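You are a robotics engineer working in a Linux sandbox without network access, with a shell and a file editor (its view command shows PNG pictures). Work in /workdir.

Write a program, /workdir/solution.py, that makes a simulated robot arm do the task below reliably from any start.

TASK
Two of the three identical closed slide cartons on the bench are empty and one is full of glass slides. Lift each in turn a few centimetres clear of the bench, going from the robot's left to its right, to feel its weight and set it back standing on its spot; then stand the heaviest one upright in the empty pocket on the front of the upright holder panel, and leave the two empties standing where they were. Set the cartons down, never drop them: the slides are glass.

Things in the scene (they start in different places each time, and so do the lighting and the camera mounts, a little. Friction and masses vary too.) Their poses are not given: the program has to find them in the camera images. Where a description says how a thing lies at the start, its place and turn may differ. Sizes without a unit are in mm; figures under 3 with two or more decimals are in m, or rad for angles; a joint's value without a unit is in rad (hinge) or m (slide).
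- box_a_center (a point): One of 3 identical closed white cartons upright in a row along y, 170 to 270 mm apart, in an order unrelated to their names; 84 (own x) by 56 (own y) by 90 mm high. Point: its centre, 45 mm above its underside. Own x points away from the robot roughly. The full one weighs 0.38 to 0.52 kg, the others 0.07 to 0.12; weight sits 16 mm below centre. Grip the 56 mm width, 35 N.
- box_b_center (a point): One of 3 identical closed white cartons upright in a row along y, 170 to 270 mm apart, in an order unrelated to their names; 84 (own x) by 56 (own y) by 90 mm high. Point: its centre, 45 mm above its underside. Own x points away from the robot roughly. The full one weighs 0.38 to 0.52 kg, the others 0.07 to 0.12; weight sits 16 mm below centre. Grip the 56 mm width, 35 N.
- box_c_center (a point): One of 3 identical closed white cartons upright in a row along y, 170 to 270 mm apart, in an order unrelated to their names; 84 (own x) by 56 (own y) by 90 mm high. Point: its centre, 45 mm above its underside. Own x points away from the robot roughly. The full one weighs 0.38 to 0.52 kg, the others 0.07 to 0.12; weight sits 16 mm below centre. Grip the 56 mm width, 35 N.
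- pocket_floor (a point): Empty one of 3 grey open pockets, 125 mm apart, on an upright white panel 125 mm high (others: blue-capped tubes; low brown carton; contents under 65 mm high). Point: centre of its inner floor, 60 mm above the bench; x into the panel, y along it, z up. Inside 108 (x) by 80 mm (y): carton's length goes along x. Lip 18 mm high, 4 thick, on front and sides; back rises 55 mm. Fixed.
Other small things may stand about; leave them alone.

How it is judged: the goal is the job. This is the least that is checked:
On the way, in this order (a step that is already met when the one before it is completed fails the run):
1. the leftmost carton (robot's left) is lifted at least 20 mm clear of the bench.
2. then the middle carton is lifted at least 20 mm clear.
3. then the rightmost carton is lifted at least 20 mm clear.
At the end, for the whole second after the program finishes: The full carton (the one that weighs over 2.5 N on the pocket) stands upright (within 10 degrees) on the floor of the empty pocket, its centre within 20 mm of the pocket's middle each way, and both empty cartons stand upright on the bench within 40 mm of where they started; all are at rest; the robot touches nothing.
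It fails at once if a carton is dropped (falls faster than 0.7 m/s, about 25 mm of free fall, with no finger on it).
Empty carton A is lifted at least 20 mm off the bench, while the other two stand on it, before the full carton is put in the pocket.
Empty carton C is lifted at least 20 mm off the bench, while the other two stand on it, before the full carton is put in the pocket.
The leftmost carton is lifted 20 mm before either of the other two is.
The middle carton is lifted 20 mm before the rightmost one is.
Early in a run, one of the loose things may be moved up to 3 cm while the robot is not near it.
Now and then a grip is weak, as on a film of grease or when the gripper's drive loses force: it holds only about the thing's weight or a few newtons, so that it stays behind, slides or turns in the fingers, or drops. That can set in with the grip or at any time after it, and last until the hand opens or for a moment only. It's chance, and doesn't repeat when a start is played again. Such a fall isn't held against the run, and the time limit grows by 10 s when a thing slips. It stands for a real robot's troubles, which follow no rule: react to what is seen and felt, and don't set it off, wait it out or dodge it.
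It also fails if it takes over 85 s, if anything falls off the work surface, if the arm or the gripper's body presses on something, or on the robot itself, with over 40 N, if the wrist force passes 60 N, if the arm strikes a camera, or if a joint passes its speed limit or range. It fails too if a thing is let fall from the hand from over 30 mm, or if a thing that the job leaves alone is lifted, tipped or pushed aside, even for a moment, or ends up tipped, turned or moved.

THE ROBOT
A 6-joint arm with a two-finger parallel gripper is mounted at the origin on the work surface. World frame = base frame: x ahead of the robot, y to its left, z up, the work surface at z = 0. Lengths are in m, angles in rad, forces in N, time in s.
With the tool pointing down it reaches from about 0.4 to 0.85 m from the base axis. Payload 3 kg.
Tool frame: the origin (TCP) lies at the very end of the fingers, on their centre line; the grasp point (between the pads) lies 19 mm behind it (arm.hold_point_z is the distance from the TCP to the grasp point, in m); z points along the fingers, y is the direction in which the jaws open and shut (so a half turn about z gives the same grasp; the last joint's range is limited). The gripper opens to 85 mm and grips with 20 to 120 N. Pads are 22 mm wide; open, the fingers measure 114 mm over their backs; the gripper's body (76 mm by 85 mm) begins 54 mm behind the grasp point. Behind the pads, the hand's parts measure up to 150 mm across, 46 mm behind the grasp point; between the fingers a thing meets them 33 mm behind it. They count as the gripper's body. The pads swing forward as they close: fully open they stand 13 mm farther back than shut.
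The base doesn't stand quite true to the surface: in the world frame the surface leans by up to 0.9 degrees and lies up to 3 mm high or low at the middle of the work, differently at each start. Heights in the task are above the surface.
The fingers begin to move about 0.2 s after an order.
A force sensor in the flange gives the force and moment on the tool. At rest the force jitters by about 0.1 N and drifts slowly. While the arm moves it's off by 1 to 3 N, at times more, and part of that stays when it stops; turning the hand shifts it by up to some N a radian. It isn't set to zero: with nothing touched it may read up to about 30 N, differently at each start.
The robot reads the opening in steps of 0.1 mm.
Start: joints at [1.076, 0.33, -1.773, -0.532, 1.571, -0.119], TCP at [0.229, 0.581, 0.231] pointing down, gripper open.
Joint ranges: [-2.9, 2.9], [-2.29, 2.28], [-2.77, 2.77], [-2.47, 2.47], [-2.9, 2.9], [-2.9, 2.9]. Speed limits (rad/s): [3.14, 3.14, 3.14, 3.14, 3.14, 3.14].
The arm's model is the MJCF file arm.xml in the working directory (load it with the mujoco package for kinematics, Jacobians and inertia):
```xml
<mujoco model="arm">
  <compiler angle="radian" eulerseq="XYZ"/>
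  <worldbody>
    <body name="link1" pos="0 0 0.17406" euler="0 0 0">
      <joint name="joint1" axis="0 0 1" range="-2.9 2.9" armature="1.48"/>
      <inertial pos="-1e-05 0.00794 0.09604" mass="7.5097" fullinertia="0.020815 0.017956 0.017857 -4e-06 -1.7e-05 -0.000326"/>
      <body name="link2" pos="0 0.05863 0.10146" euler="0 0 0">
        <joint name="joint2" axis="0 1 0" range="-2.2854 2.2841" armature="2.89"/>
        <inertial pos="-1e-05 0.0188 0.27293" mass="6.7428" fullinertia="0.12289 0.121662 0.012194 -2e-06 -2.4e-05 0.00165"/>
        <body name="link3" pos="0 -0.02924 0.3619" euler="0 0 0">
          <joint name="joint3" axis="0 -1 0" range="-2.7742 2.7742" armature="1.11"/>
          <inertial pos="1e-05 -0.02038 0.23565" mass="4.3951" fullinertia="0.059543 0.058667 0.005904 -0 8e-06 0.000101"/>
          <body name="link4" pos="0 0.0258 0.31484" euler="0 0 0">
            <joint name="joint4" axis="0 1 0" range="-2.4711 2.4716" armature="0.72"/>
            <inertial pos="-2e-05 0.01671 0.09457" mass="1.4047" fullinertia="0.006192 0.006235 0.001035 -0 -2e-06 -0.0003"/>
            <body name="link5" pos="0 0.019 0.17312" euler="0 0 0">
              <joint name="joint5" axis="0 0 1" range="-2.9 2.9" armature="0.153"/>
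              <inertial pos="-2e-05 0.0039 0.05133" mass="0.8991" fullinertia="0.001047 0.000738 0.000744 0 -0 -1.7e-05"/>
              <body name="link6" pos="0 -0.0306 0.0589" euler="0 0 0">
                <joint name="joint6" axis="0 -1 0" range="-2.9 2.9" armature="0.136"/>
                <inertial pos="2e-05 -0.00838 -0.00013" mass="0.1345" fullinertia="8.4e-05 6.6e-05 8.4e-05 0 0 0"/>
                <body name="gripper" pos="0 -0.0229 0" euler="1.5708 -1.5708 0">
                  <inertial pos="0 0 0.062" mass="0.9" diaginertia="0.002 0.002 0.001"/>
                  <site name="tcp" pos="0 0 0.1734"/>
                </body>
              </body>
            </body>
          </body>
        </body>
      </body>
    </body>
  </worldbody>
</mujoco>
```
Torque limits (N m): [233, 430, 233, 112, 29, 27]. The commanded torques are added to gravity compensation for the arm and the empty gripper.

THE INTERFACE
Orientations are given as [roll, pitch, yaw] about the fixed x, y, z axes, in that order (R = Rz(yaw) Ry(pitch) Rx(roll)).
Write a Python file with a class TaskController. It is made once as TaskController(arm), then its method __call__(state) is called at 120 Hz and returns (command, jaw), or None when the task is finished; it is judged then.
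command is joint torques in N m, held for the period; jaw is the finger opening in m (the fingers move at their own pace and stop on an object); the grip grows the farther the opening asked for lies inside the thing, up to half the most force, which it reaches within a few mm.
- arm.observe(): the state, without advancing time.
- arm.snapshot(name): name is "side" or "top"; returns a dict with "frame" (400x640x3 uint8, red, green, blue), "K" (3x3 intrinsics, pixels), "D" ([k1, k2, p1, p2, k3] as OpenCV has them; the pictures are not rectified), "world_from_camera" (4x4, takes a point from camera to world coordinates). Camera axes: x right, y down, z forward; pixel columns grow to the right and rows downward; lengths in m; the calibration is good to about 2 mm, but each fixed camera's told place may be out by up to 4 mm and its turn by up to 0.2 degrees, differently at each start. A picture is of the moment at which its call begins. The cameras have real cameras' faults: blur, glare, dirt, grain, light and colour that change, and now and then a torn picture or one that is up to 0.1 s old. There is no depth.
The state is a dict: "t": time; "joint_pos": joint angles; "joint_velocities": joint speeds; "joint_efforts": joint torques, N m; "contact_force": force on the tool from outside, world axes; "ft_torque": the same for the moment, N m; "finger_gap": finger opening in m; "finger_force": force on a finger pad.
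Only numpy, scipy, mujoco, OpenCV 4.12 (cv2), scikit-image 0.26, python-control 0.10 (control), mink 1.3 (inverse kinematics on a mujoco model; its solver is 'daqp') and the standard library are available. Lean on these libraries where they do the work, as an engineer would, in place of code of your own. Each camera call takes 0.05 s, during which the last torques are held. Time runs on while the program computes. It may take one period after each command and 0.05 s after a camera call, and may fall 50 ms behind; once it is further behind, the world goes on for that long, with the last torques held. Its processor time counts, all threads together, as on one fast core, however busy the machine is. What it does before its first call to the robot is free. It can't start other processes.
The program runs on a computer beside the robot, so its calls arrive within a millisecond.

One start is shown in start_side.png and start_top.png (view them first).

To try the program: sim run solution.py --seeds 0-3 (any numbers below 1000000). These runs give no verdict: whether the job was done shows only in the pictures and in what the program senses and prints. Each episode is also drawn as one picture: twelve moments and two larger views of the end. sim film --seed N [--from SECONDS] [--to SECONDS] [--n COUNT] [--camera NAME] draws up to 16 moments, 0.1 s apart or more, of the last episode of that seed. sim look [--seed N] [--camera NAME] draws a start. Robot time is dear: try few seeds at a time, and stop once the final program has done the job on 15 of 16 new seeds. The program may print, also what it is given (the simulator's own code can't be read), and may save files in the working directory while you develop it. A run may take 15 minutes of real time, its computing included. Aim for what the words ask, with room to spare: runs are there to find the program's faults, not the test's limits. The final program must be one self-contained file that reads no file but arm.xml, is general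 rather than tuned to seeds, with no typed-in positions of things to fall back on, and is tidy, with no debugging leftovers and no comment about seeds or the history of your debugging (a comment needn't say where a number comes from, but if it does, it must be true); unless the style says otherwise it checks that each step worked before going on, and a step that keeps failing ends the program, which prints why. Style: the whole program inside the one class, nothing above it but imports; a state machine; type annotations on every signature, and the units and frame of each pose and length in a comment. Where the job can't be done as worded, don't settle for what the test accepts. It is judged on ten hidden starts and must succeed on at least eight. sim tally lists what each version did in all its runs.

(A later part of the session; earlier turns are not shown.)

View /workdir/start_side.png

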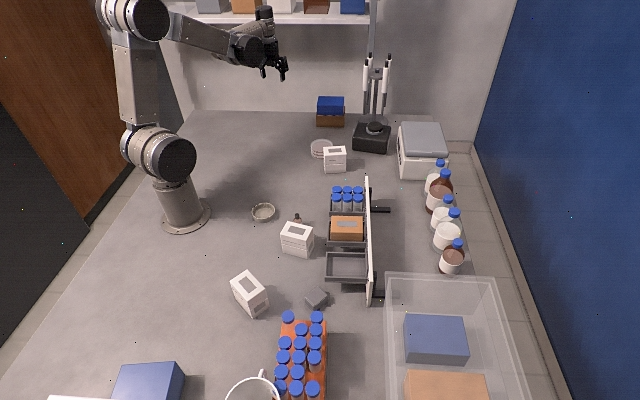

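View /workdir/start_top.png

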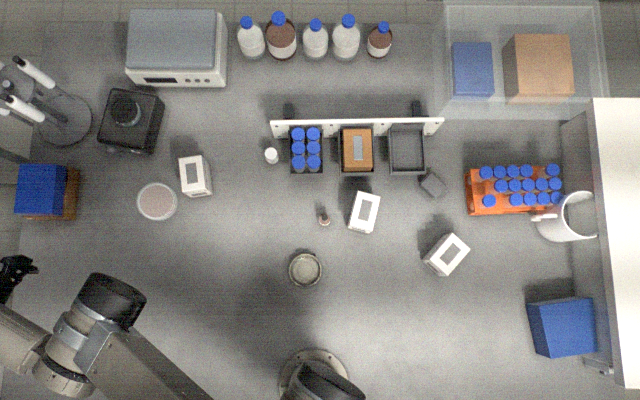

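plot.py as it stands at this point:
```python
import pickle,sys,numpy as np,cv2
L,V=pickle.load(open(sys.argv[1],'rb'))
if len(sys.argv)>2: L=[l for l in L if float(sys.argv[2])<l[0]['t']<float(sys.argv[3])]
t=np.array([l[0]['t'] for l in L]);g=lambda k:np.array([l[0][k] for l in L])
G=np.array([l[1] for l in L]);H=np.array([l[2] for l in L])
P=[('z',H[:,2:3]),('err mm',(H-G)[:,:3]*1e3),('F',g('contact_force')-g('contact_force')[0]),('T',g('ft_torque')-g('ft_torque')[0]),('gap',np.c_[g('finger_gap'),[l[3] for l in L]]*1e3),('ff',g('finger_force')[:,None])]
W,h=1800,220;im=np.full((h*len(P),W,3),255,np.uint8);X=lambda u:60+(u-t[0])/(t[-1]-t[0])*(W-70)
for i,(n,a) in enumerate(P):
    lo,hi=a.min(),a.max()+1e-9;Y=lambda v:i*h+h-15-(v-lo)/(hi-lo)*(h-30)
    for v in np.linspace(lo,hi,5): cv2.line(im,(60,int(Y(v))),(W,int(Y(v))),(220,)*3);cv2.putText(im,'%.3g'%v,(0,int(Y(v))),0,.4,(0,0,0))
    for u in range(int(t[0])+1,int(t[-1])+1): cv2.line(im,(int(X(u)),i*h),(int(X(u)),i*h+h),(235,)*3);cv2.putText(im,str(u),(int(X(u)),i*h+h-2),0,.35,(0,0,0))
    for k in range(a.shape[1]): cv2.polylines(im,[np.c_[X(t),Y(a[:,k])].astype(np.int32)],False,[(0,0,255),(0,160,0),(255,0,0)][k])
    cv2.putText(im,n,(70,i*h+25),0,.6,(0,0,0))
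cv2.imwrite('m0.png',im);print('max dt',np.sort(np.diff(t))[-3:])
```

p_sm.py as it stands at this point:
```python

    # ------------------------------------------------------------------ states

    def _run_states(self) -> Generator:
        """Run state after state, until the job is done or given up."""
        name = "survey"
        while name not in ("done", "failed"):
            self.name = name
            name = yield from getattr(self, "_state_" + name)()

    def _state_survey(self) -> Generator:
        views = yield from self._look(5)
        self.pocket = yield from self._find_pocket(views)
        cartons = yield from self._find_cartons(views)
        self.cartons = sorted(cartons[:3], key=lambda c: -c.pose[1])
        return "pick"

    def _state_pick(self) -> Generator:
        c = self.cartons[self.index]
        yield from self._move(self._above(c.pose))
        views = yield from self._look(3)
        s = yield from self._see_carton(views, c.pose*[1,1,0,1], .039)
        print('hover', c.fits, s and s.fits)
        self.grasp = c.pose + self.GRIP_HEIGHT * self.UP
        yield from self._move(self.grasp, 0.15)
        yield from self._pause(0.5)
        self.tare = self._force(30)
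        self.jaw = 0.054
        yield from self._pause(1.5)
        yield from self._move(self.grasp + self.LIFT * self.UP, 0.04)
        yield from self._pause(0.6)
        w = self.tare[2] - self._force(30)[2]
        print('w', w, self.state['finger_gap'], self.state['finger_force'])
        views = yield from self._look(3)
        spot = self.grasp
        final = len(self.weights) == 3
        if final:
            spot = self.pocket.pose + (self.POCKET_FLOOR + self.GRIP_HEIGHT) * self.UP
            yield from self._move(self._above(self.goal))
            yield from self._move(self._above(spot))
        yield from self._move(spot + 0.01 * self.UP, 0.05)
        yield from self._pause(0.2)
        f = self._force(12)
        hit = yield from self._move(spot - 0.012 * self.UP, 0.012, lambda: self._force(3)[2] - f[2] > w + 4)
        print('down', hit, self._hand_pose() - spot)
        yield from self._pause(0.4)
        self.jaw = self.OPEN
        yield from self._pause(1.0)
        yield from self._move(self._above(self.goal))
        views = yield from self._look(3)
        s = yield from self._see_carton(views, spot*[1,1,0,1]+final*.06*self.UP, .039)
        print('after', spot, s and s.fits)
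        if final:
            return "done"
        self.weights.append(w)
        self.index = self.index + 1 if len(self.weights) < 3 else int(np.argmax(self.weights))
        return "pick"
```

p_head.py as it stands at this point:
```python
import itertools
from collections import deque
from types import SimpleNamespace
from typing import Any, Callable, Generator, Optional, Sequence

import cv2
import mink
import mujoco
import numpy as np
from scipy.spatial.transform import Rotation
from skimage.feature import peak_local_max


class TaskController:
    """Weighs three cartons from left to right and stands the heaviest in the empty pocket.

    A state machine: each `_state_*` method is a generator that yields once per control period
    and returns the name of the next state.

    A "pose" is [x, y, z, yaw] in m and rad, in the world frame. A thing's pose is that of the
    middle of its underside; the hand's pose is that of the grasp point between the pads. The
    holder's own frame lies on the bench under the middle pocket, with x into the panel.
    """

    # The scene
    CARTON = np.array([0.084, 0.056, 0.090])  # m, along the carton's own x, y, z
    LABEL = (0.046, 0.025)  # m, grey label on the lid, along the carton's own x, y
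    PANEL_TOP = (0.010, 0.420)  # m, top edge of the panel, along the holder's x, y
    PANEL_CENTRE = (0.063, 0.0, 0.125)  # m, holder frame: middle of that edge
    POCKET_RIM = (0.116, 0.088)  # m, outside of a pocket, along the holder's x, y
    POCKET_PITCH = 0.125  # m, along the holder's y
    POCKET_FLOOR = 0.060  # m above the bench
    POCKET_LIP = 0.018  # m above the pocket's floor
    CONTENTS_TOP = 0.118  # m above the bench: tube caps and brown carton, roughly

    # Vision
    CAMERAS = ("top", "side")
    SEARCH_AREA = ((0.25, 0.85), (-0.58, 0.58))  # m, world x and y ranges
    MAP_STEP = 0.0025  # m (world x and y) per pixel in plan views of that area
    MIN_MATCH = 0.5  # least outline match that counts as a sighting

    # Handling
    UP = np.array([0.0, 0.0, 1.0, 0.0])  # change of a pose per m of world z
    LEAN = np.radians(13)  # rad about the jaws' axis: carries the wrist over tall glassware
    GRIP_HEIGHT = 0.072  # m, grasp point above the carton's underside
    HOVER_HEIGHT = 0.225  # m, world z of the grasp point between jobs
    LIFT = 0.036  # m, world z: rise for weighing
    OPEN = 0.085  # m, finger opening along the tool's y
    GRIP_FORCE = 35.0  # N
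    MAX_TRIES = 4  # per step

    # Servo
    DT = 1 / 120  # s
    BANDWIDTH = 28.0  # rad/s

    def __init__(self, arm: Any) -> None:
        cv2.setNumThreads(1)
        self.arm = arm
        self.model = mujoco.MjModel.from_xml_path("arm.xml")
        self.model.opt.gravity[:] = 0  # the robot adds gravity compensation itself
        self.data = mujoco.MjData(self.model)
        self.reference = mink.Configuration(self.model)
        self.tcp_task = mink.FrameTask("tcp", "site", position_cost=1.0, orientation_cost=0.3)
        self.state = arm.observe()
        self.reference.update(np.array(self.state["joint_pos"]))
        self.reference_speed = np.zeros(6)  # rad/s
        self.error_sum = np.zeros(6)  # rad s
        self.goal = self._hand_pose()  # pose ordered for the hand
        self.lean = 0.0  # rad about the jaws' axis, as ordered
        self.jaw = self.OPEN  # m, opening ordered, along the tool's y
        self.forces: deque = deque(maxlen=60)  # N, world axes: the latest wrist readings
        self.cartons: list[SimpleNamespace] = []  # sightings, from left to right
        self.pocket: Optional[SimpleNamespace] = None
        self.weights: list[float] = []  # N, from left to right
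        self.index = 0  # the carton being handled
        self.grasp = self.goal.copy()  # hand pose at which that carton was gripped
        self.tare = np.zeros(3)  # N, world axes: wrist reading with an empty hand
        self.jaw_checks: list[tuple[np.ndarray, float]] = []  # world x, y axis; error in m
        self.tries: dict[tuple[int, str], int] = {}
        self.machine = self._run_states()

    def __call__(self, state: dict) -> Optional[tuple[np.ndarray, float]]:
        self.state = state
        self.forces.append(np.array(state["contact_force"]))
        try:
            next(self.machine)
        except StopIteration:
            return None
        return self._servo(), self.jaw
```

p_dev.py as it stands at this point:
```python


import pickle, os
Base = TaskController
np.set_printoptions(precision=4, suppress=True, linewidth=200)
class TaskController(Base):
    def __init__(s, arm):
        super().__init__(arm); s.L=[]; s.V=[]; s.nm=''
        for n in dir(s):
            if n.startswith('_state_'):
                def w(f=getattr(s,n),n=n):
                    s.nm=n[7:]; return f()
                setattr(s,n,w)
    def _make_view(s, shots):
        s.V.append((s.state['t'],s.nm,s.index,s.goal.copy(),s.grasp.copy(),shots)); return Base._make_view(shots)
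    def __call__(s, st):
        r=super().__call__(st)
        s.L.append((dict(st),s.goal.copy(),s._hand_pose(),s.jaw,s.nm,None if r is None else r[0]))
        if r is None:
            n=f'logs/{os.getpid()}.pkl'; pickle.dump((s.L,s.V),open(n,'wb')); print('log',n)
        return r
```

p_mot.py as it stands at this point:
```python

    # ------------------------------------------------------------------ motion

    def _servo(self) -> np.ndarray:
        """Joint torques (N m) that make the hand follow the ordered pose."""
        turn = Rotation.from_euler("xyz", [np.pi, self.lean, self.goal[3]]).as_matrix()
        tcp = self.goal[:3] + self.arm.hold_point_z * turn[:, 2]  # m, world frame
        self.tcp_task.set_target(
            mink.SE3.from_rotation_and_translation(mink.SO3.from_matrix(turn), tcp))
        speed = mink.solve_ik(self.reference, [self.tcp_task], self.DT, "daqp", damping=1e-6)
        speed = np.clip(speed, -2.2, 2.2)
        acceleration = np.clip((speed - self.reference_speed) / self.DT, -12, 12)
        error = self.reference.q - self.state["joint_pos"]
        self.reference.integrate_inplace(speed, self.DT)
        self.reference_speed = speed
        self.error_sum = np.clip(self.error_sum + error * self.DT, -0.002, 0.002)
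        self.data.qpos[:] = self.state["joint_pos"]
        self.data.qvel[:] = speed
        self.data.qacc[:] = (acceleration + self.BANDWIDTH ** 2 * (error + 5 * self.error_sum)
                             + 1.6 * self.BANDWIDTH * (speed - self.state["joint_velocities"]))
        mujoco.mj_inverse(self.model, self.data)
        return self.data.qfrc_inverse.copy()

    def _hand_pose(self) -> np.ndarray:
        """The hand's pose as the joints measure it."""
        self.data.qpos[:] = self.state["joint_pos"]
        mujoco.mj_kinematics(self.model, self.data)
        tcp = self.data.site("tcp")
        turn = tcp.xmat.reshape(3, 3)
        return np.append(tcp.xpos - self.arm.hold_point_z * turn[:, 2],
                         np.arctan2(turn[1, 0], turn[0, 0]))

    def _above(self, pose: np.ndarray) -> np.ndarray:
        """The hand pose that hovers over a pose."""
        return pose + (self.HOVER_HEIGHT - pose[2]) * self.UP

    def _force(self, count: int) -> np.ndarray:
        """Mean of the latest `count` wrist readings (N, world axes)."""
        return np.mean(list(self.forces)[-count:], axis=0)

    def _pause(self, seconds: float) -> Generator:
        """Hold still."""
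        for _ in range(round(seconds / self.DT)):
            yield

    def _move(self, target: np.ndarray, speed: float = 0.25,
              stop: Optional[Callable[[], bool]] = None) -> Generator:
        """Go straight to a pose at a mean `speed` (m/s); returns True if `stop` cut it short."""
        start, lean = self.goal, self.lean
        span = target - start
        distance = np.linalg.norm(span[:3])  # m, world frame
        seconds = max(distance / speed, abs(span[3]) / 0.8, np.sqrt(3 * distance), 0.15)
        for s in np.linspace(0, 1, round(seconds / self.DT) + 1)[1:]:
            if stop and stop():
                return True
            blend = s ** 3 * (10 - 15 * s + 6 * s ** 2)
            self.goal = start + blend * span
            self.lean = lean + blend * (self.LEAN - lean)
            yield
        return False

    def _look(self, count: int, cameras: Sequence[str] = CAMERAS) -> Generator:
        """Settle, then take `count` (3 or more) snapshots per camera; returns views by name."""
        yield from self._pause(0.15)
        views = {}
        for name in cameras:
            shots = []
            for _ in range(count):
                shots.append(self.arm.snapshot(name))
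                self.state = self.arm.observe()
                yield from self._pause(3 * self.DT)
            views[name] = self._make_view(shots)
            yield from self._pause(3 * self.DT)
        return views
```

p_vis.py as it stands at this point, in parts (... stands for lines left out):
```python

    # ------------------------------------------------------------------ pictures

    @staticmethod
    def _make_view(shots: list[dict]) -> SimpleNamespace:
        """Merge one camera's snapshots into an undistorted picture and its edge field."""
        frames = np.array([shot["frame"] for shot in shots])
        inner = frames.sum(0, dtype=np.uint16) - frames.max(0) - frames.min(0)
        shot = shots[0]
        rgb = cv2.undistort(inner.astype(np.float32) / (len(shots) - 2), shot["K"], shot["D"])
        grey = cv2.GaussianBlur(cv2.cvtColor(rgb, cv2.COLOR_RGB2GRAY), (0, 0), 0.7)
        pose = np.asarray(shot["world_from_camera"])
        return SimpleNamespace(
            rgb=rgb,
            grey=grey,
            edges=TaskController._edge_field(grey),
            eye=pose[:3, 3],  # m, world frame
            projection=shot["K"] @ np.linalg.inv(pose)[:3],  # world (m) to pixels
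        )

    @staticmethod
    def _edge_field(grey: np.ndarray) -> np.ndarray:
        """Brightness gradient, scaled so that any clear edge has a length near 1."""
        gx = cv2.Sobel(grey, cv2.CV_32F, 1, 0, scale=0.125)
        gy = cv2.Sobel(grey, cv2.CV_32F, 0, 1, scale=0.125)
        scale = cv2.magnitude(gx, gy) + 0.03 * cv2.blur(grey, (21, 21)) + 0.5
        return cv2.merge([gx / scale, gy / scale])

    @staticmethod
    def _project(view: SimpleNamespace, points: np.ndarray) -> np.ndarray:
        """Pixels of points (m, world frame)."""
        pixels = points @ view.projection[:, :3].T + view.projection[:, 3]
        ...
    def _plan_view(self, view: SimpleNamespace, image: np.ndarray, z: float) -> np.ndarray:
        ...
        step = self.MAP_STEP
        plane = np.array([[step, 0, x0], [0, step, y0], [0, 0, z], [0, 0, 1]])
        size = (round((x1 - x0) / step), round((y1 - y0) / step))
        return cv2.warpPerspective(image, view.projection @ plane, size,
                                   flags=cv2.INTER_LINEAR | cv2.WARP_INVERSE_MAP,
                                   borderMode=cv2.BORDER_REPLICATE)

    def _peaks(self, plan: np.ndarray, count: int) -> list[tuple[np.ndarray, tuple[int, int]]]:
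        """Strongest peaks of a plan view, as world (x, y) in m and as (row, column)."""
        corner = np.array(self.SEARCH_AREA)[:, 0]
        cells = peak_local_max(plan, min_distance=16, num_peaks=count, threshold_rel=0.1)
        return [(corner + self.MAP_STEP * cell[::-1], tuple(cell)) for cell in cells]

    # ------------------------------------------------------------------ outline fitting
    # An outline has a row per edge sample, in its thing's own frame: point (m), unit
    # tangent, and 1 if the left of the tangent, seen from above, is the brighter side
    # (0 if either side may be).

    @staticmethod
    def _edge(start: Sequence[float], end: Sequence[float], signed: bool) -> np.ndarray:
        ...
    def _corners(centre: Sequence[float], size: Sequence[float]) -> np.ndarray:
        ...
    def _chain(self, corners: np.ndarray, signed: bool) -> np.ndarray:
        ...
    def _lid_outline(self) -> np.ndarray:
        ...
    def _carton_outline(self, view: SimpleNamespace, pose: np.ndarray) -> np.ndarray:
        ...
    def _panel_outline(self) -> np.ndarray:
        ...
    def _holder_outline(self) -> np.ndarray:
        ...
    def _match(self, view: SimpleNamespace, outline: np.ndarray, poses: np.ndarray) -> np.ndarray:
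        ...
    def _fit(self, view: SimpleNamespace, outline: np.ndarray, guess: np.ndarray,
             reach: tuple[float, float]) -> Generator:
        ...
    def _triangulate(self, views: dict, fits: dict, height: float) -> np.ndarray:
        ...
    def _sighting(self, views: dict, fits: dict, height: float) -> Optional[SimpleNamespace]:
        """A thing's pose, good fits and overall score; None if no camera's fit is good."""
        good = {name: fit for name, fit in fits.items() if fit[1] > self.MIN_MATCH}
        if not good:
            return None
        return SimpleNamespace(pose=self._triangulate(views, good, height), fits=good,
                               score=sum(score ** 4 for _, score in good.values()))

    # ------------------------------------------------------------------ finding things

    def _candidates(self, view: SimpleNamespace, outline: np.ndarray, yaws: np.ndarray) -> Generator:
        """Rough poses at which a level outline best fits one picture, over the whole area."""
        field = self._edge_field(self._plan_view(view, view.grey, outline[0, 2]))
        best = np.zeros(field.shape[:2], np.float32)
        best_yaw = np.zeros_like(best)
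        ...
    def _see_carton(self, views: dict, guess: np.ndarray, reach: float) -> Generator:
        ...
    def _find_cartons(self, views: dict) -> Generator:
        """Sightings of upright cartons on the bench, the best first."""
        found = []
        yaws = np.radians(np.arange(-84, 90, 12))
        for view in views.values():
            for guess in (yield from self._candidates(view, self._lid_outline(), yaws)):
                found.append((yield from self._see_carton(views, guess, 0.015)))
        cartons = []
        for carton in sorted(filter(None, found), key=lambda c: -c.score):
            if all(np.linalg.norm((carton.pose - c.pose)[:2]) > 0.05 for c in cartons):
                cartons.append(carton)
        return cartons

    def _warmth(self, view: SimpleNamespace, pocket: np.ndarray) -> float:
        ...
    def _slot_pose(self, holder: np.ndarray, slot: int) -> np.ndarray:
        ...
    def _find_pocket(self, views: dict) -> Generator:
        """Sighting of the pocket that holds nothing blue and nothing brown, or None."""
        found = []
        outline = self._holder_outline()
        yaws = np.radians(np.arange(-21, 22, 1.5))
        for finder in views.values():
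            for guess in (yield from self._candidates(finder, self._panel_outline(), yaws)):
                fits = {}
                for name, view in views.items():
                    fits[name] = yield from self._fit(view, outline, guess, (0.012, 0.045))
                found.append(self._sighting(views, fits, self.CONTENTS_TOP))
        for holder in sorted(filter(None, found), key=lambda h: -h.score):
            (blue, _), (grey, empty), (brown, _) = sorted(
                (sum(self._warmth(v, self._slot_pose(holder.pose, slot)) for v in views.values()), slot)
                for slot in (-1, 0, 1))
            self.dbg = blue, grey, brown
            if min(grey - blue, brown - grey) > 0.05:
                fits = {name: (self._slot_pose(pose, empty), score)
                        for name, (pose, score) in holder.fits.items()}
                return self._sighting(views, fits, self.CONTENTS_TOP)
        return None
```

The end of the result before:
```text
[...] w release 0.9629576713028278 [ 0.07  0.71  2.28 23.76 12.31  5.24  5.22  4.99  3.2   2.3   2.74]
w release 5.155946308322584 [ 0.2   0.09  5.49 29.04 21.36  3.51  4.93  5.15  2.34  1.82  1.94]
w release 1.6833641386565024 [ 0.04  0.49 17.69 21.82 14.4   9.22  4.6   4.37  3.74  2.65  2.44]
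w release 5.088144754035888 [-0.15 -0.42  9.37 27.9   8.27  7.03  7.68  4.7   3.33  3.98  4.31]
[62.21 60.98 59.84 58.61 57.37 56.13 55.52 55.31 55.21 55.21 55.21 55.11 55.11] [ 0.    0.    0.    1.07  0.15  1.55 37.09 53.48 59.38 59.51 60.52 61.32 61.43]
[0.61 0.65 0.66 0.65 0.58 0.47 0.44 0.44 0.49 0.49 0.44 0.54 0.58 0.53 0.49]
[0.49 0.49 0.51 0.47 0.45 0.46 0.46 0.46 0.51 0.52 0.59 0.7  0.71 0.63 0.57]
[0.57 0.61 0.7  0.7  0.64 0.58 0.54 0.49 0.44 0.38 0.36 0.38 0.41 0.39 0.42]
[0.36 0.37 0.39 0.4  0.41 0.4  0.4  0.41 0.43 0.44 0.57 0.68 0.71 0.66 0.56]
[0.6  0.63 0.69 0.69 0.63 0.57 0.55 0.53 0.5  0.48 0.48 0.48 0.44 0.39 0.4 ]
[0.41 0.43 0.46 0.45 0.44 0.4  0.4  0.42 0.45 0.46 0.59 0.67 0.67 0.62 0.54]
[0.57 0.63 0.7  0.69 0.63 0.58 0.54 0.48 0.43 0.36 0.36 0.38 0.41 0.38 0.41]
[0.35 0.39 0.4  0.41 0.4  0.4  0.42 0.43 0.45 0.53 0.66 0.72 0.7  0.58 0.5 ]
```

```bash
cd /workdir; cat > p_sm.py <<'E'

    # ------------------------------------------------------------------ states

    def _run_states(self) -> Generator:
        """Run state after state, until the job is done or given up."""
        name = "survey"
        while name not in ("done", "failed"):
            name = yield from getattr(self, "_state_" + name)()
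        yield from self._pause(0.1)

    def _retry(self, problem: str, state: str) -> str:
        """Report a failed step; returns the state to go on with, or gives up."""
        self.failures[self.index, problem] += 1
        if self.failures[self.index, problem] >= self.MAX_TRIES:
            print(f"Giving up after {self.MAX_TRIES} tries: {problem}.")
            return "failed"
        print(f"{self.state['t']:.1f} s: {problem}; trying again.")
        return state

    def _state_survey(self) -> Generator:
        """With the arm out of the way, find the empty pocket and the cartons."""
        yield from self._move(self.home)
        views = yield from self._look(self.CAMERAS, 5)
        self.pocket = (yield from self._find_pocket(views)) or self.pocket
        if self.pocket is None:
            return self._retry("the empty pocket is not to be seen", "survey")
        found = yield from self._find_cartons(views)
        if self.cartons:
            others = self.cartons[:self.index] + self.cartons[self.index + 1:]
            found = [carton for carton in found if self._apart(carton, others)]
            if not found:
                return self._retry("the carton is not standing upright on the bench", "survey")
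            self.cartons[self.index] = found[0]
        elif len(found) >= 3:
            self.cartons = sorted(found[:3], key=lambda carton: -carton.pose[1])
        else:
            return self._retry("fewer than three cartons are to be seen", "survey")
        return "approach"

    def _state_approach(self) -> Generator:
        """Hover, check where the carton is now, and lower the open fingers around it."""
        carton = self.cartons[self.index]
        yield from self._move(self._above(carton.pose))
        if not (yield from self._track(carton)):
            return self._retry("the carton has left its spot", "survey")
        self.grasp = carton.pose + self._camera_error() + self.GRIP_HEIGHT * self.UP
        yield from self._move(self._above(self.grasp))
        yield from self._move(self.grasp + 0.04 * self.UP)
        free = self._force(6)
        if (yield from self._move(self.grasp, 0.05,
                                  lambda: np.linalg.norm(self._force(2) - free) > 12)):
            yield from self._move(self._above(self.goal))
            return self._retry("the fingers met something on the way down", "survey")
        return "grip"

    def _state_grip(self) -> Generator:
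        """Zero the force sensor, close gently and trim the squeeze."""
        yield from self._pause(0.3)
        self.tare = self._force(24)
        for opening in np.linspace(self.OPEN, self.grip_opening, round(0.6 / self.DT)):
            self.jaw = opening
            yield
        for _ in range(4):
            yield from self._pause(0.35)
            excess = self.state["finger_force"] - self.GRIP_FORCE  # N
            if abs(excess) < 5:
                break
            self.jaw += excess / self.GRIP_STIFFNESS
        if not self._grip_is_firm():
            yield from self._release()
            return self._retry("the fingers got no firm grip", "approach")
        return "weigh"

    def _state_weigh(self) -> Generator:
        """Lift the carton clear of the bench and feel its weight."""
        yield from self._move(self.grasp + self.LIFT * self.UP, 0.04,
                              lambda: not self._grip_is_firm())
        if self._grip_is_firm():
            yield from self._pause(0.4)
        self.load = self.tare[2] - self._force(30)[2]
        lifted = self._hand_pose()[2] - self.grasp[2] > self.LIFT - 0.004
        self.lift_worked = lifted and self._grip_is_firm()
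        if len(self.weights) == 3 and self.lift_worked and self.load > self.FULL_WEIGHT:
            return "carry"
        return "set_back"

    def _state_set_back(self) -> Generator:
        """Stand the carton on its spot.

        A carton that did not slide in the fingers meets the bench firmly at the height at which
        it was gripped; only then do its lift and its weight count.
        """
        landed = yield from self._lower(self.grasp[2], 0.004)
        hand = self._hand_pose()
        worked = self.lift_worked and landed and self._grip_is_firm()
        weight = (self.load + (yield from self._release())) / 2  # N
        if not worked or abs(hand[2] - self.grasp[2]) > 0.006:
            return self._retry("the carton slipped in the fingers", "approach")
        carton = self.cartons[self.index]
        if not (yield from self._track(carton)):
            return self._retry("the carton is not standing on its spot", "survey")
        if len(self.weights) == 3:
            self.weights, self.index = [], 0
            return self._retry("the chosen carton feels empty", "approach")
        axis = np.array([-np.sin(hand[3]), np.cos(hand[3])])
        self.jaw_checks.append([*axis, axis @ (hand - carton.pose)[:2]])
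        self.weights.append(weight)
        print(f"The {self.PLACES[self.index]} carton weighs {weight:.1f} N.")
        return "choose"

    def _state_choose(self) -> Generator:
        """Go on to the next carton or, once all are weighed, to the heaviest."""
        yield
        if len(self.weights) < 3:
            self.index = len(self.weights)
            return "approach"
        _, second, most = sorted(self.weights)
        if most < self.FULL_WEIGHT or most - second < 1.0:
            self.weights, self.index = [], 0
            return self._retry("no carton is clearly the heaviest", "approach")
        self.index = self.weights.index(most)
        return "approach"

    def _state_carry(self) -> Generator:
        """Take the full carton over the pocket, or back down if the grip fails on the way up."""
        if (yield from self._move(self._above(self.goal), 0.14, lambda: not self._grip_is_firm())):
            self.lift_worked = False
            return "set_back"
        yield from self._move(self._above(self.pocket.pose + self._camera_error()))
        return "place"

    def _state_place(self) -> Generator:
        """Lower the carton and let go only once it is down on the pocket's floor."""
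        level = self.pocket.pose[2] + self.POCKET_FLOOR + self.GRIP_HEIGHT  # m, world z
        yield from self._lower(level, 0.010)
        early = self._hand_pose()[2] - level > self.POCKET_LIP / 2
        if early and self._grip_is_firm() and not (yield from self._looks_seated()):
            return "take_back"
        yield from self._release()
        return "verify"

    def _state_take_back(self) -> Generator:
        """Return a carton that would not go into the pocket to its spot on the bench."""
        yield from self._move(self._above(self.goal), 0.14)
        yield from self._move(self._above(self.grasp))
        yield from self._lower(self.grasp[2], 0.004)
        yield from self._release()
        return self._retry("the carton did not reach the pocket's floor", "survey")

    def _state_verify(self) -> Generator:
        """Check in a picture that the carton stands in the pocket."""
        placed = self._shifted(self.pocket, self.POCKET_FLOOR * self.UP)
        seen = yield from self._track(placed)
        offset = np.abs(placed.pose - self.pocket.pose)[:2].max()  # m, world x or y
        if not seen or offset > 0.016:
            return self._retry("the carton is not standing in the pocket", "survey")
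        print(f"The {self.PLACES[self.index]} carton stands in the pocket, "
              f"{offset * 1000:.0f} mm off its middle.")
        return "done"

    # ------------------------------------------------------------------ handling

    def _grip_is_firm(self) -> bool:
        """Whether the pads press properly on something as wide as a carton."""
        return (self.state["finger_force"] > self.GRIP_FORCE / 2
                and abs(self.state["finger_gap"] - self.CARTON[1]) < 0.004)

    def _lower(self, level: float, doubt: float) -> Generator:
        """Lower the hand until the carton is borne; returns whether it was.

        Contact is due at world z `level`, give or take `doubt` (both in m), but comes up to a
        finger's length sooner if the carton has slid.
        """
        if self.goal[2] > level + 0.045:
            yield from self._move(self.goal + (level + 0.04 - self.goal[2]) * self.UP, 0.08,
                                  lambda: self._force(2)[2] - self.tare[2] > 2 * self.TOUCH_FORCE)
        speed = 0.0  # m/s, downward in the world frame
        while self.goal[2] > level - doubt:
            self.hanging_force = float(np.median(np.array(self.forces)[-36:, 2]))
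            if self._force(2)[2] - self.tare[2] > self.TOUCH_FORCE:
                return True
            wanted = 0.03 if self.goal[2] > level + doubt else 0.008  # m/s
            speed += np.clip(wanted - speed, -0.25 * self.DT, 0.25 * self.DT)
            self.goal = self.goal - speed * self.DT * self.UP
            yield
        return False

    def _release(self) -> Generator:
        """Open the fingers and rise; returns the weight (N) that the hand was relieved of."""
        self.jaw = self.OPEN
        for _ in range(round(2.0 / self.DT)):
            if self.state["finger_gap"] > self.OPEN - 0.015:
                break
            yield
        yield from self._pause(0.2)
        relief = self._force(24)[2] - self.hanging_force
        yield from self._move(self._above(self.goal))
        return relief

    def _camera_error(self) -> np.ndarray:
        """Correction to add to a seen pose, learnt from cartons that the jaws have centred."""
        checks = np.array([[0.7, 0, 0], [0, 0.7, 0], *self.jaw_checks])  # the first two damp it
        return np.append(np.linalg.lstsq(checks[:, :2], checks[:, 2], rcond=None)[0], [0, 0])

    def _track(self, carton: SimpleNamespace) -> Generator:
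        """Update the sighting of the carton under the hand; returns whether it was seen.

        The arm hides it from the top camera, and swings aside if the side camera won't do.
        """
        for cameras in (("side",), self.CAMERAS):
            if "top" in cameras:
                radius, bearing, _, _ = self._to_polar(self.goal)
                bearing = min(bearing + 0.6, self._to_polar(self.home)[1])
                yield from self._move(self._from_polar([radius, bearing, self.HOVER_HEIGHT, bearing]))
            views = yield from self._look([name for name in cameras if name in carton.fits], 3)
            shifts = []  # changes of pose
            for name, view in views.items():
                before = carton.fits[name][0]
                outline = self._carton_outline(view, before)
                pose, match = yield from self._fit(view, outline, before, (0.039, 0.039))
                if match > self.MIN_MATCH:
                    shifts.append(pose - before)
            if shifts:
                moved = self._shifted(carton, np.mean(shifts, axis=0))
                carton.pose, carton.fits = moved.pose, moved.fits
                return True
        return False

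    def _looks_seated(self) -> Generator:
        """Whether the side camera sees the held carton nearer the pocket's floor than its lip."""
        view = (yield from self._look(("side",), 3))["side"]
        floor = self.pocket.fits.get("side", (self.pocket.pose,))[0] + self.POCKET_FLOOR * self.UP
        outline = self._carton_outline(view, floor)
        unhidden = (np.abs(outline[:, 0]) > 0.024) & (outline[:, 2] > self.POCKET_LIP)
        shifts = np.array(list(itertools.product(np.arange(-0.012, 0.013, 0.002), (0,),
                                                 np.arange(-0.006, 0.04, 0.002), (0,))))
        height = shifts[self._match(view, outline[unhidden], floor + shifts).argmax(), 2]
        return height < self.POCKET_LIP / 2
E
python - <<'E'
s=open('p_head.py').read()
s=s.replace("import deque","import Counter, deque")
s=s.replace('''    MAX_TRIES''','''    GRIP_OPENING = 0.0552  # m, first opening ordered for a grip, along the tool's y
    GRIP_STIFFNESS = 50e3  # N of grip per m of opening ordered
    TOUCH_FORCE = 6.0  # N, upward on the hand: the carton is down
    FULL_WEIGHT = 2.4  # N, about midway between an empty carton and the full one
    PLACES = ("left", "middle", "right")
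    MAX_TRIES''')
s=s.replace("LIFT = 0.036","LIFT = 0.035")
s=s.replace('''# rad/s

    def __init''','''# rad/s
    DRY_FRICTION = np.array([14.5, 26.0, 14.5, 7.0, 1.4, 1.2])  # N m per joint
    VISCOUS_FRICTION = np.array([7.9, 14.5, 7.6, 3.4, 0.8, 0.56])  # N m s/rad per joint

    def __init''')
s=s.replace('''x into the panel.
''','''x into the panel.

    A "sighting" holds a thing's pose, each camera's own fit (pose, match) and an overall score.
''')
a=s.index("        self.jaw_checks");b=s.index("        self.machine")
s=s[:a]+'''        self.load = 0.0  # N, weight felt at the top of the lift
        self.hanging_force = 0.0  # N, world z: wrist reading just before touching down
        self.lift_worked = False
        self.jaw_checks: list[list[float]] = []  # jaw axis (world x, y), camera error on it (m)
        self.failures: Counter = Counter()
'''+s[b:]
s=s.replace("        self.lean = 0.0","        self.home = self.goal.copy()  # hand pose that leaves both cameras a clear view\n        self.lean = 0.0")
open('p_head.py','w').write(s)
s=open('p_sm.py').read().replace("self.grip_opening","self.GRIP_OPENING");open('p_sm.py','w').write(s)
s=open('p_mot.py').read()
s=s.replace("        return self.data.qfrc_inverse.copy()","""        friction = self.DRY_FRICTION * np.tanh(speed / 0.004) + self.VISCOUS_FRICTION * speed
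        return self.data.qfrc_inverse + friction""")
a=s.index("    def _move");b=s.index("        yield from self._pause(0.15)")
s=s[:a]+'''    @staticmethod
    def _to_polar(pose: np.ndarray) -> np.ndarray:
        """A pose as [radius, bearing, z, yaw], in m and rad about the world's z axis."""
        return np.array([np.hypot(pose[0], pose[1]), np.arctan2(pose[1], pose[0]), *pose[2:]])

    @staticmethod
    def _from_polar(polar: Sequence[float]) -> np.ndarray:
        """The inverse of `_to_polar`."""
        return np.array([polar[0] * np.cos(polar[1]), polar[0] * np.sin(polar[1]), *polar[2:]])

    def _move(self, target: np.ndarray, speed: float = 0.25,
              stop: Optional[Callable[[], bool]] = None) -> Generator:
        """Sweep round the base to a pose at a mean `speed` (m/s); True if `stop` cut it short."""
        start, lean = self._to_polar(self.goal), self.lean
        span = self._to_polar(target) - start
        distance = np.linalg.norm(span[:3] * [1, start[0], 1])  # m, world frame
        seconds = max(distance / speed, abs(span[3]) / 0.8, abs(span[3] - span[1]) / 0.8,
                      np.sqrt(4 * distance))
        for s in np.linspace(0, 1, round(seconds / self.DT) + 1)[1:]:
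            if stop and stop():
                return True
            blend = s ** 3 * (10 - 15 * s + 6 * s ** 2)
            self.goal = self._from_polar(start + blend * span)
            self.lean = lean + blend * (self.LEAN - lean)
            yield
        return False

    def _look(self, cameras: Sequence[str], count: int) -> Generator:
        """Settle, then take `count` (3 or more) snapshots per camera; returns views by name."""
'''+s[b:]
open('p_mot.py','w').write(s)
s=open('p_vis.py').read()
a=s.index("    def _peaks");b=s.index("    # ------------------------------------------------------------------ outline")
s=s[:a]+s[b:]
s=s.replace("            self.dbg = blue, grey, brown\n","")
s=s.replace('''            if all(np.linalg.norm((carton.pose - c.pose)[:2]) > 0.05 for c in cartons):
                cartons.append(carton)
        return cartons
''','''            if self._apart(carton, cartons) and not self._on_holder(carton.pose):
                cartons.append(carton)
        return cartons

    def _apart(self, carton: SimpleNamespace, others: list[SimpleNamespace]) -> bool:
        """Whether a sighting is too far from all the others to be of the same carton."""
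        return all(np.linalg.norm((carton.pose - other.pose)[:2]) > self.CARTON[1]
                   for other in others)

    def _on_holder(self, pose: np.ndarray) -> bool:
        """Whether a pose lies within the holder's footprint."""
        x, y, _ = Rotation.from_euler("z", -self.holder[3]).apply((pose - self.holder)[:3])
        return x > -self.POCKET_RIM[0] / 2 and abs(y) < self.POCKET_PITCH + self.POCKET_RIM[1] / 2
''')
s=s.replace('''> 0.05:
                fits =''','''> 0.05:
                self.holder = holder.pose
                fits =''')
s=s.replace('''    # ------------------------------------------------------------------ finding''','''    @staticmethod
    def _shifted(sighting: SimpleNamespace, shift: np.ndarray) -> SimpleNamespace:
        """A copy of a sighting, with a change of pose added."""
        fits = {name: (pose + shift, match) for name, (pose, match) in sighting.fits.items()}
        return SimpleNamespace(pose=sighting.pose + shift, fits=fits, score=sighting.score)

    # ------------------------------------------------------------------ finding''')
open('p_vis.py','w').write(s)
s=open('p_head.py').read()
s=s.replace("        self.pocket: Optional[SimpleNamespace] = None\n","        self.pocket: Optional[SimpleNamespace] = None  # sighting of the empty pocket\n        self.holder: Optional[np.ndarray] = None  # pose of the holder\n");open('p_head.py','w').write(s)
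s=open('p_dev.py').read()
s=s.replace("    def __call__","""    def _lower(s,l,d):
        r=yield from super()._lower(l,d)
        print('  lower t%.1f'%s.state['t'],r,'dz %.1f'%((s._hand_pose()[2]-l)*1e3),'load %.1f ff %.0f jaw %.2f'%(s.load,s.state['finger_force'],s.jaw*1e3),s._camera_error()[:2]*1e3, (yield from s._looks_seated()) if s.nm=='place' else '')
        return r
    def __call__""");open('p_dev.py','w').write(s)
E
cat > mk.sh <<'E'
cat p_head.py p_sm.py p_mot.py p_vis.py > solution.py; cat solution.py p_dev.py > dev.py
E
sh mk.sh; sim run dev.py --seeds 0-3
```

```text
seed 0: ran (45.68 s, 0.18 s of it while the program computed)
  peaks (forces smoothed over 0.04 s; joint_speed as a share of its limit): {'wrist_N': 30.42, 'joint_speed': 0.5}
  printed:
      lower t11.9 True dz 0.3 load 0.4 ff 33 jaw 55.00 [0. 0.] 
    The left carton weighs 0.4 N.
      lower t21.5 True dz 0.4 load 4.7 ff 33 jaw 55.00 [-0.7143 -0.7939] 
    The middle carton weighs 4.3 N.
      lower t30.5 True dz 0.3 load 2.0 ff 33 jaw 54.99 [-0.5472 -1.0425] 
    The right carton weighs 1.7 N.
      lower t42.2 True dz 1.9 load 4.1 ff 34 jaw 55.02 [-0.4193 -1.2902] True
    The middle carton stands in the pocket, 3 mm off its middle.
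    log logs/10089.pkl
seed 1: ran (52.1 s, 0.18 s of it while the program computed)
  peaks (forces smoothed over 0.04 s; joint_speed as a share of its limit): {'wrist_N': 24.7, 'joint_speed': 0.53}
  printed:
      lower t10.8 True dz 0.3 load 1.3 ff 33 jaw 55.02 [0. 0.] 
    The left carton weighs 1.2 N.
      lower t21.3 True dz 0.4 load 1.4 ff 35 jaw 55.08 [ 2.6072 -4.0491] 
    The middle carton weighs 1.1 N.
    29.7 s: the fingers got no firm grip; trying again.
      lower t36.3 True dz 0.4 load 4.8 ff 34 jaw 55.02 [ 2.6083 -4.0199] 
    The right carton weighs 4.8 N.
      lower t48.5 True dz 1.5 load 5.8 ff 34 jaw 55.04 [ 2.0275 -4.4335] True
    The right carton stands in the pocket, 2 mm off its middle.
    log logs/10090.pkl
seed 2: ran (47.08 s, 0.19 s of it while the program computed)
  peaks (forces smoothed over 0.04 s; joint_speed as a share of its limit): {'wrist_N': 28.83, 'joint_speed': 0.46}
  printed:
      lower t11.4 True dz 0.4 load 1.5 ff 32 jaw 55.00 [0. 0.] 
    The left carton weighs 1.4 N.
      lower t20.7 True dz 0.4 load 4.6 ff 33 jaw 55.01 [-0.2313 -1.2648] 
    The middle carton weighs 4.4 N.
      lower t30.6 True dz 0.4 load 1.4 ff 35 jaw 54.87 [-0.5522 -0.7168] 
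    The right carton weighs 1.2 N.
      lower t43.5 True dz -2.1 load 5.4 ff 33 jaw 55.00 [-1.4616 -1.2791] True
    The middle carton stands in the pocket, 1 mm off its middle.
    log logs/10093.pkl
seed 3: ran (45.1 s, 0.18 s of it while the program computed)
  peaks (forces smoothed over 0.04 s; joint_speed as a share of its limit): {'wrist_N': 25.57, 'joint_speed': 0.54}
  printed:
      lower t11.3 True dz 0.3 load 1.3 ff 33 jaw 54.98 [0. 0.] 
    The left carton weighs 0.9 N.
      lower t20.7 True dz 0.3 load 2.1 ff 33 jaw 54.97 [-0.323  2.052] 
    The middle carton weighs 1.6 N.
      lower t30.2 True dz 0.4 load 4.4 ff 35 jaw 54.86 [-0.213  2.439] 
    The right carton weighs 3.9 N.
      lower t41.6 True dz 3.4 load 4.5 ff 35 jaw 54.86 [-0.498   2.2666] True
    The right carton stands in the pocket, 1 mm off its middle.
    log logs/10092.pkl
seed 0 drawn, picture: /workdir/pics/film_30_0.png
seed 1 drawn, picture: /workdir/pics/film_30_1.png
seed 2 drawn, picture: /workdir/pics/film_30_2.png
seed 3 drawn, picture: /workdir/pics/film_30_3.png
4 run
```

```bash
cd /workdir; python plot.py logs/10090.pkl; sim tally|tail -2
```

View /workdir/m0.png

```text
max dt [0.0584 0.0584 0.0584]
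version 4, dev.py: 4 runs, on seeds 0-3; peak wrist force 30 N, highest fall 0 mm, largest shift of a thing to be left alone 0 mm
The program as it stands hasn't run.
```

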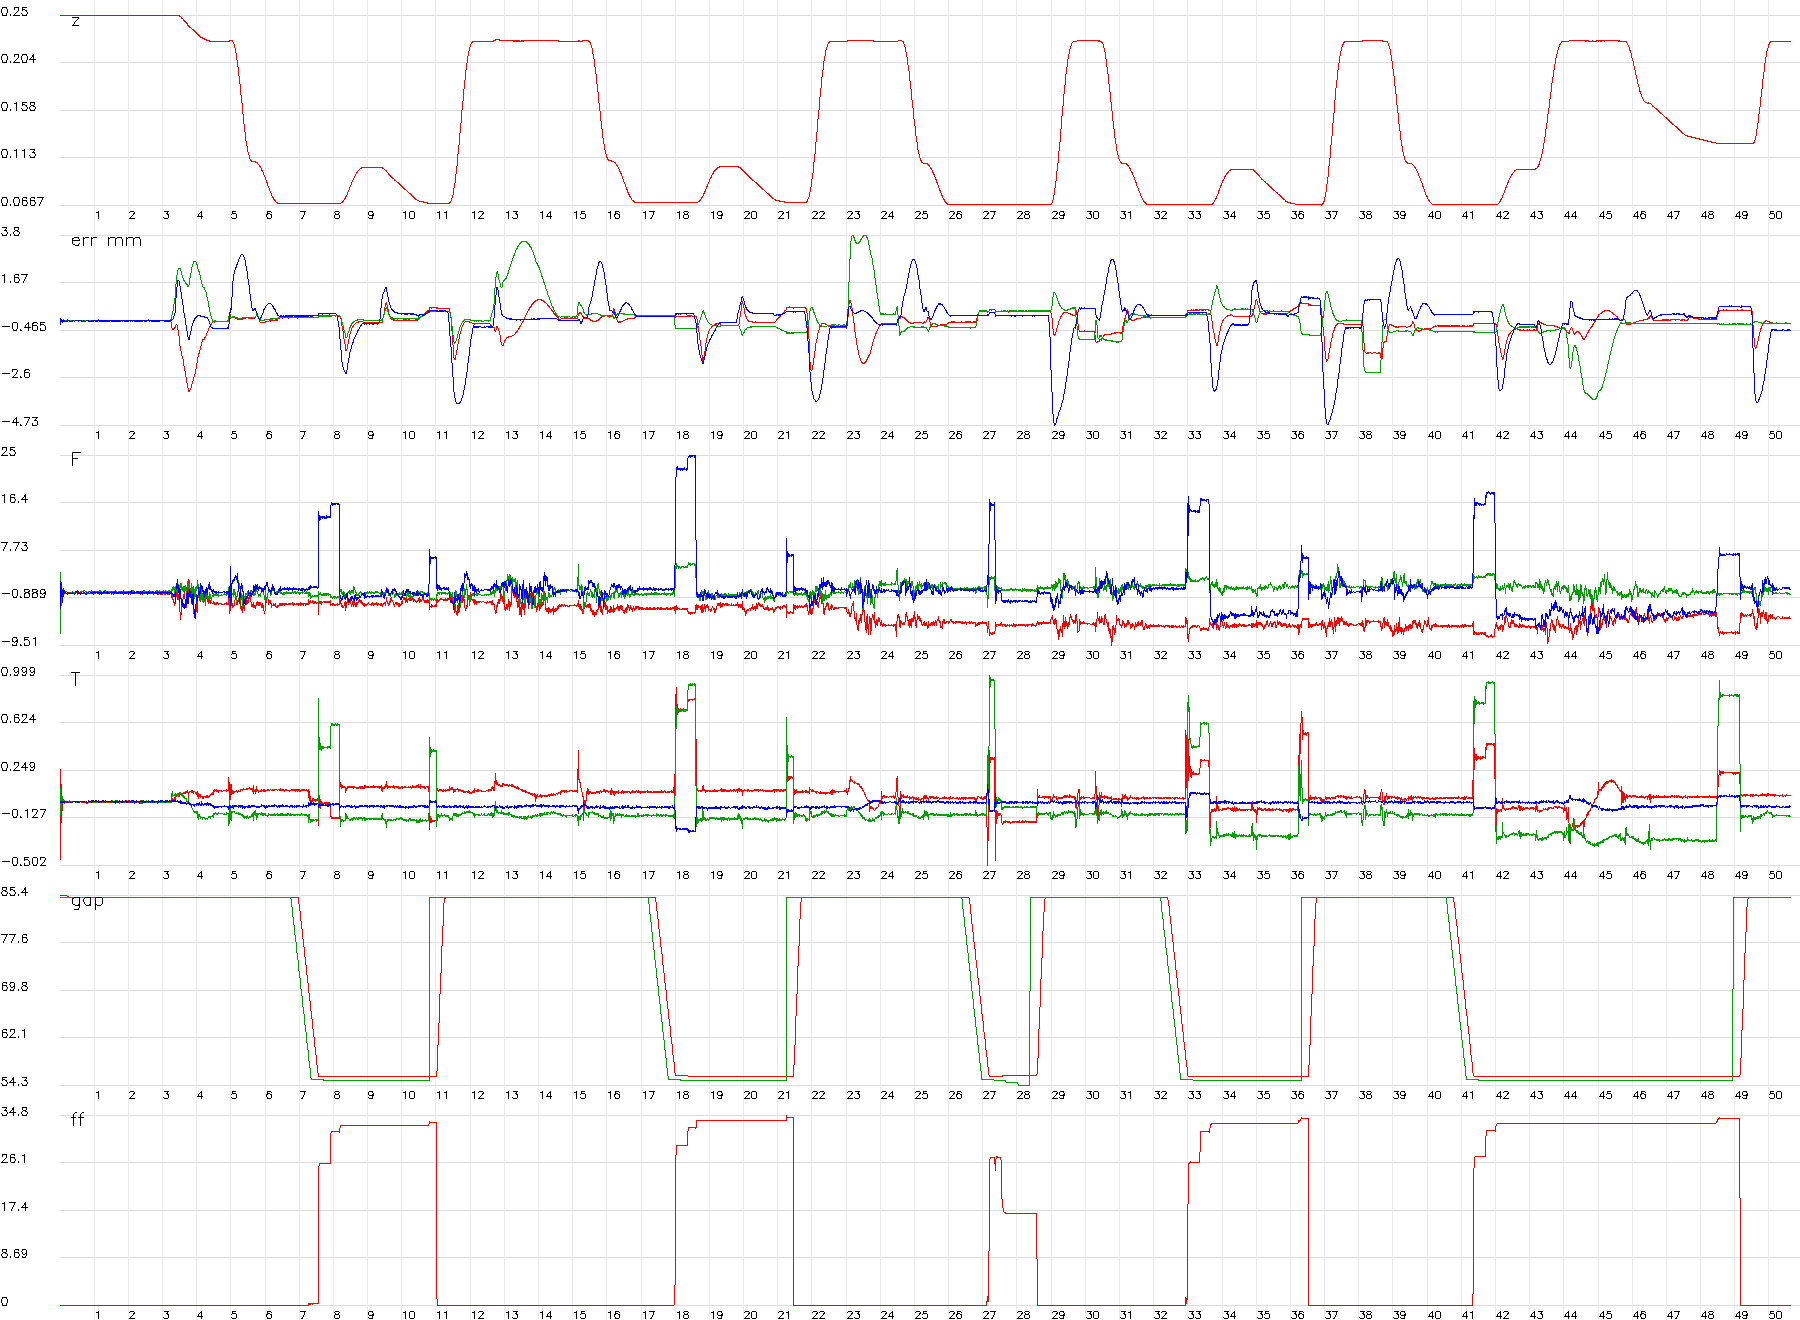

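```bash
cd /workdir; python - <<'E'
def sub(f,*ps):
    s=open(f).read()
    for a,b in ps:
        assert a in s,a
        s=s.replace(a,b)
    open(f,'w').write(s)
s=open('p_sm.py').read()
a=s.index("        for opening in np.linspace(self.OPEN");b=s.index("        if not self._grip_is_firm():\n            yield from self._release()")
sub('p_sm.py',(s[a:b],'''        yield from self._close(self.CARTON[1] + 0.002, 0.5)
        yield from self._close(self.GRIP_OPENING, 0.6)
        for _ in range(3):
            yield from self._close(self.jaw, 0.35)
            excess = self.state["finger_force"] - self.GRIP_FORCE  # N
            if abs(excess) < 5:
                break
            self.jaw += excess / self.GRIP_STIFFNESS
        self.grasp[2] = self._hand_pose()[2]
'''),
("> self.GRIP_FORCE / 2","> 0.75 * self.GRIP_FORCE"),
("self._move(self._above(carton.pose))","self._move(self._above(carton.pose + self._camera_error()))"),
('''            self.weights, self.index = [], 0
            return self._retry("the chosen carton feels empty", "approach")''','''            self.weights[self.index] = (self.weights[self.index] + weight) / 2
            return self._retry("the chosen carton feels empty", "choose")'''),
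('''        yield from self._lower(level, 0.010)
        early = self._hand_pose()[2] - level > self.POCKET_LIP / 2
        if early and''','''        landed = yield from self._lower(level, 0.012)
        doubtful = not landed or self._hand_pose()[2] - level > self.POCKET_LIP / 2
        if doubtful and'''),
('''    def _lower(self''','''    def _hand_is_empty(self) -> bool:
        """Whether the pads have felt nothing for long enough that the carton must be gone."""
        return self.state["t"] - self.last_felt > 0.25

    def _close(self, opening: float, seconds: float) -> Generator:
        """Ramp the jaws to an opening (m, along the tool's y).

        The pads swing forward as they close, so the hand gives way upward when they begin to
        press the carton onto the bench.
        """
        for jaw in np.linspace(self.jaw, opening, round(seconds / self.DT)):
            self.jaw = float(jaw)
            pressing = self._force(2)[2] - self.tare[2] - 2.0  # N
            self.goal = self.goal + np.clip(0.001 * pressing, 0, 0.005) * self.DT * self.UP
            yield

    def _lower(self'''),
('''        if self.goal[2] > level + 0.045:
            yield from self._move(self.goal + (level + 0.04 - self.goal[2]) * self.UP, 0.08,
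                                  lambda: self._force(2)[2] - self.tare[2] > 2 * self.TOUCH_FORCE)
''','''        if self.goal[2] > level + 0.045:
            yield from self._move(self.goal + (level + 0.04 - self.goal[2]) * self.UP, 0.08,
                                  lambda: self._hand_is_empty()
                                  or self._force(2)[2] - self.tare[2] > 2 * self.TOUCH_FORCE)
'''),
("while self.goal[2] > level - doubt:","while self.goal[2] > level - doubt and not self._hand_is_empty():"))
sub('p_head.py',("0.0552","0.05495"),("0.225","0.235"),
("        self.lift_worked = False\n","        self.lift_worked = False\n        self.last_felt = 0.0  # s, when the pads last felt something\n"),
("        try:\n",'        if state["finger_force"] > 0.2:\n            self.last_felt = state["t"]\n        try:\n'))
E
sh mk.sh; sim run dev.py --seeds 11,15,16,17,18,20,23,6 | grep -v drawn; sim tally | tail -2
```

```text
seed 11: ran (45.73 s, 0.09 s of it while the program computed)
  peaks (forces smoothed over 0.04 s; joint_speed as a share of its limit): {'wrist_N': 18.45, 'joint_speed': 0.52}
  printed:
      lower t11.6 True dz -0.1 load 1.2 ff 32 jaw 54.95 [0. 0.] 
    The left carton weighs 0.9 N.
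      lower t21.0 True dz -0.0 load 0.8 ff 33 jaw 54.95 [0.1174 1.2835] 
    The middle carton weighs 0.8 N.
      lower t30.3 True dz -0.0 load 5.5 ff 33 jaw 54.95 [0.2543 1.8562] 
    The right carton weighs 5.0 N.
      lower t42.3 True dz 2.1 load 5.7 ff 32 jaw 54.95 [-0.8504  1.5615] True
    The right carton stands in the pocket, 4 mm off its middle.
    log logs/21066.pkl
seed 15: ran (46.24 s, 0.18 s of it while the program computed)
  peaks (forces smoothed over 0.04 s; joint_speed as a share of its limit): {'wrist_N': 17.41, 'joint_speed': 0.47}
  printed:
      lower t12.1 True dz -0.1 load 1.3 ff 35 jaw 54.95 [0. 0.] 
    The left carton weighs 1.2 N.
      lower t21.8 True dz -0.0 load 1.1 ff 33 jaw 54.95 [-0.3473 -0.9751] 
    The middle carton weighs 1.0 N.
      lower t31.0 True dz -0.0 load 6.0 ff 33 jaw 54.95 [-0.0681 -1.2519] 
    The right carton weighs 5.4 N.
      lower t42.7 True dz 1.6 load 5.1 ff 34 jaw 54.95 [ 0.0018 -1.1673] True
    The right carton stands in the pocket, 1 mm off its middle.
    log logs/21071.pkl
seed 16: ran (47.07 s, 0.2 s of it while the program computed)
  peaks (forces smoothed over 0.04 s; joint_speed as a share of its limit): {'wrist_N': 17.41, 'joint_speed': 0.53}
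  printed:
      lower t11.3 True dz -0.0 load 1.0 ff 34 jaw 54.95 [0. 0.] 
    The left carton weighs 0.9 N.
      lower t21.0 True dz -0.1 load 4.7 ff 35 jaw 54.95 [0.2211 2.7909] 
    The middle carton weighs 4.8 N.
      lower t30.8 True dz -0.1 load 1.0 ff 36 jaw 54.95 [0.1846 2.8276] 
    The right carton weighs 0.9 N.
      lower t43.5 True dz 0.8 load 5.5 ff 35 jaw 54.95 [0.5573 2.976 ] True
    The middle carton stands in the pocket, 2 mm off its middle.
    log logs/21068.pkl
seed 17: ran (46.21 s, 0.18 s of it while the program computed)
  peaks (forces smoothed over 0.04 s; joint_speed as a share of its limit): {'wrist_N': 16.55, 'joint_speed': 0.45}
  printed:
      lower t12.1 True dz -0.1 load 1.2 ff 36 jaw 54.95 [0. 0.] 
    The left carton weighs 1.1 N.
      lower t21.2 True dz -0.1 load 1.7 ff 38 jaw 54.95 [-0.112  -2.6608] 
    The middle carton weighs 1.2 N.
      lower t30.6 True dz -0.1 load 5.0 ff 36 jaw 54.95 [ 0.2584 -3.5848] 
    The right carton weighs 4.5 N.
      lower t42.6 True dz 2.2 load 4.9 ff 37 jaw 54.95 [ 0.4509 -3.6699] True
    The right carton stands in the pocket, 5 mm off its middle.
    log logs/21069.pkl
seed 18: ran (47.8 s, 0.1 s of it while the program computed)
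  peaks (forces smoothed over 0.04 s; joint_speed as a share of its limit): {'wrist_N': 16.96, 'joint_speed': 0.43}
  printed:
      lower t11.6 True dz -0.0 load 1.4 ff 33 jaw 54.95 [0. 0.] 
    The left carton weighs 1.1 N.
      lower t21.5 True dz -0.0 load 1.8 ff 35 jaw 54.95 [-0.4463 -1.3149] 
    The middle carton weighs 1.3 N.
      lower t31.1 True dz -0.0 load 5.0 ff 35 jaw 54.95 [ 1.4046 -2.9226] 
    The right carton weighs 4.7 N.
      lower t44.3 True dz -4.0 load 5.2 ff 41 jaw 55.29 [ 1.4111 -4.0365] True
    The right carton stands in the pocket, 5 mm off its middle.
    log logs/28807.pkl
seed 20: ran (56.98 s, 0.22 s of it while the program computed)
  peaks (forces smoothed over 0.04 s; joint_speed as a share of its limit): {'wrist_N': 16.88, 'joint_speed': 0.52}
  printed:
      lower t11.2 True dz -0.0 load 1.2 ff 34 jaw 54.95 [0. 0.] 
    The left carton weighs 1.0 N.
      lower t21.2 True dz -0.0 load 1.5 ff 36 jaw 54.95 [-0.7345  1.7659] 
    The middle carton weighs 1.0 N.
      lower t31.5 True dz -0.1 load 4.6 ff 36 jaw 54.95 [0.1359 2.4178] 
    The right carton weighs 4.3 N.
      lower t41.0 False dz -3.6 load 4.7 ff 31 jaw 55.27 [-0.3354  2.7194] 
    42.3 s: the carton slipped in the fingers; trying again.
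      lower t53.4 True dz -2.1 load 4.5 ff 38 jaw 54.95 [-0.3354  2.7194] False
    The right carton stands in the pocket, 1 mm off its middle.
    log logs/28831.pkl
seed 23: ran (46.85 s, 0.22 s of it while the program computed)
  peaks (forces smoothed over 0.04 s; joint_speed as a share of its limit): {'wrist_N': 17.18, 'joint_speed': 0.48}
  printed:
      lower t11.6 True dz 0.0 load 1.3 ff 34 jaw 54.95 [0. 0.] 
    The left carton weighs 1.2 N.
      lower t21.1 True dz -0.0 load 4.7 ff 35 jaw 54.95 [0.7857 2.6168] 
    The middle carton weighs 4.4 N.
      lower t30.5 True dz -0.1 load 1.9 ff 36 jaw 54.95 [1.1757 2.9317] 
    The right carton weighs 1.5 N.
      lower t43.3 True dz -0.7 load 4.8 ff 35 jaw 54.95 [1.3514 3.596 ] True
    The middle carton stands in the pocket, 2 mm off its middle.
    log logs/29424.pkl
seed 6: ran (48.23 s, 0.17 s of it while the program computed)
  peaks (forces smoothed over 0.04 s; joint_speed as a share of its limit): {'wrist_N': 15.73, 'joint_speed': 0.51}
  printed:
      lower t11.5 True dz -0.0 load 5.2 ff 36 jaw 54.95 [0. 0.] 
    The left carton weighs 4.8 N.
      lower t21.2 True dz -0.0 load 1.1 ff 35 jaw 54.95 [-0.0831 -0.4218] 
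    The middle carton weighs 1.1 N.
      lower t30.6 True dz -0.0 load 1.9 ff 34 jaw 54.95 [-0.2471 -0.2701] 
    The right carton weighs 1.5 N.
      lower t44.7 True dz -1.9 load 4.8 ff 36 jaw 54.95 [-0.454  0.046] True
    The left carton stands in the pocket, 1 mm off its middle.
    log logs/29500.pkl
8 run
version 5, dev.py: 8 runs, on seeds 6,11,15-18,20,23; peak wrist force 18 N, highest fall 0 mm, largest shift of a thing to be left alone 0 mm
The program as it stands hasn't run.
```

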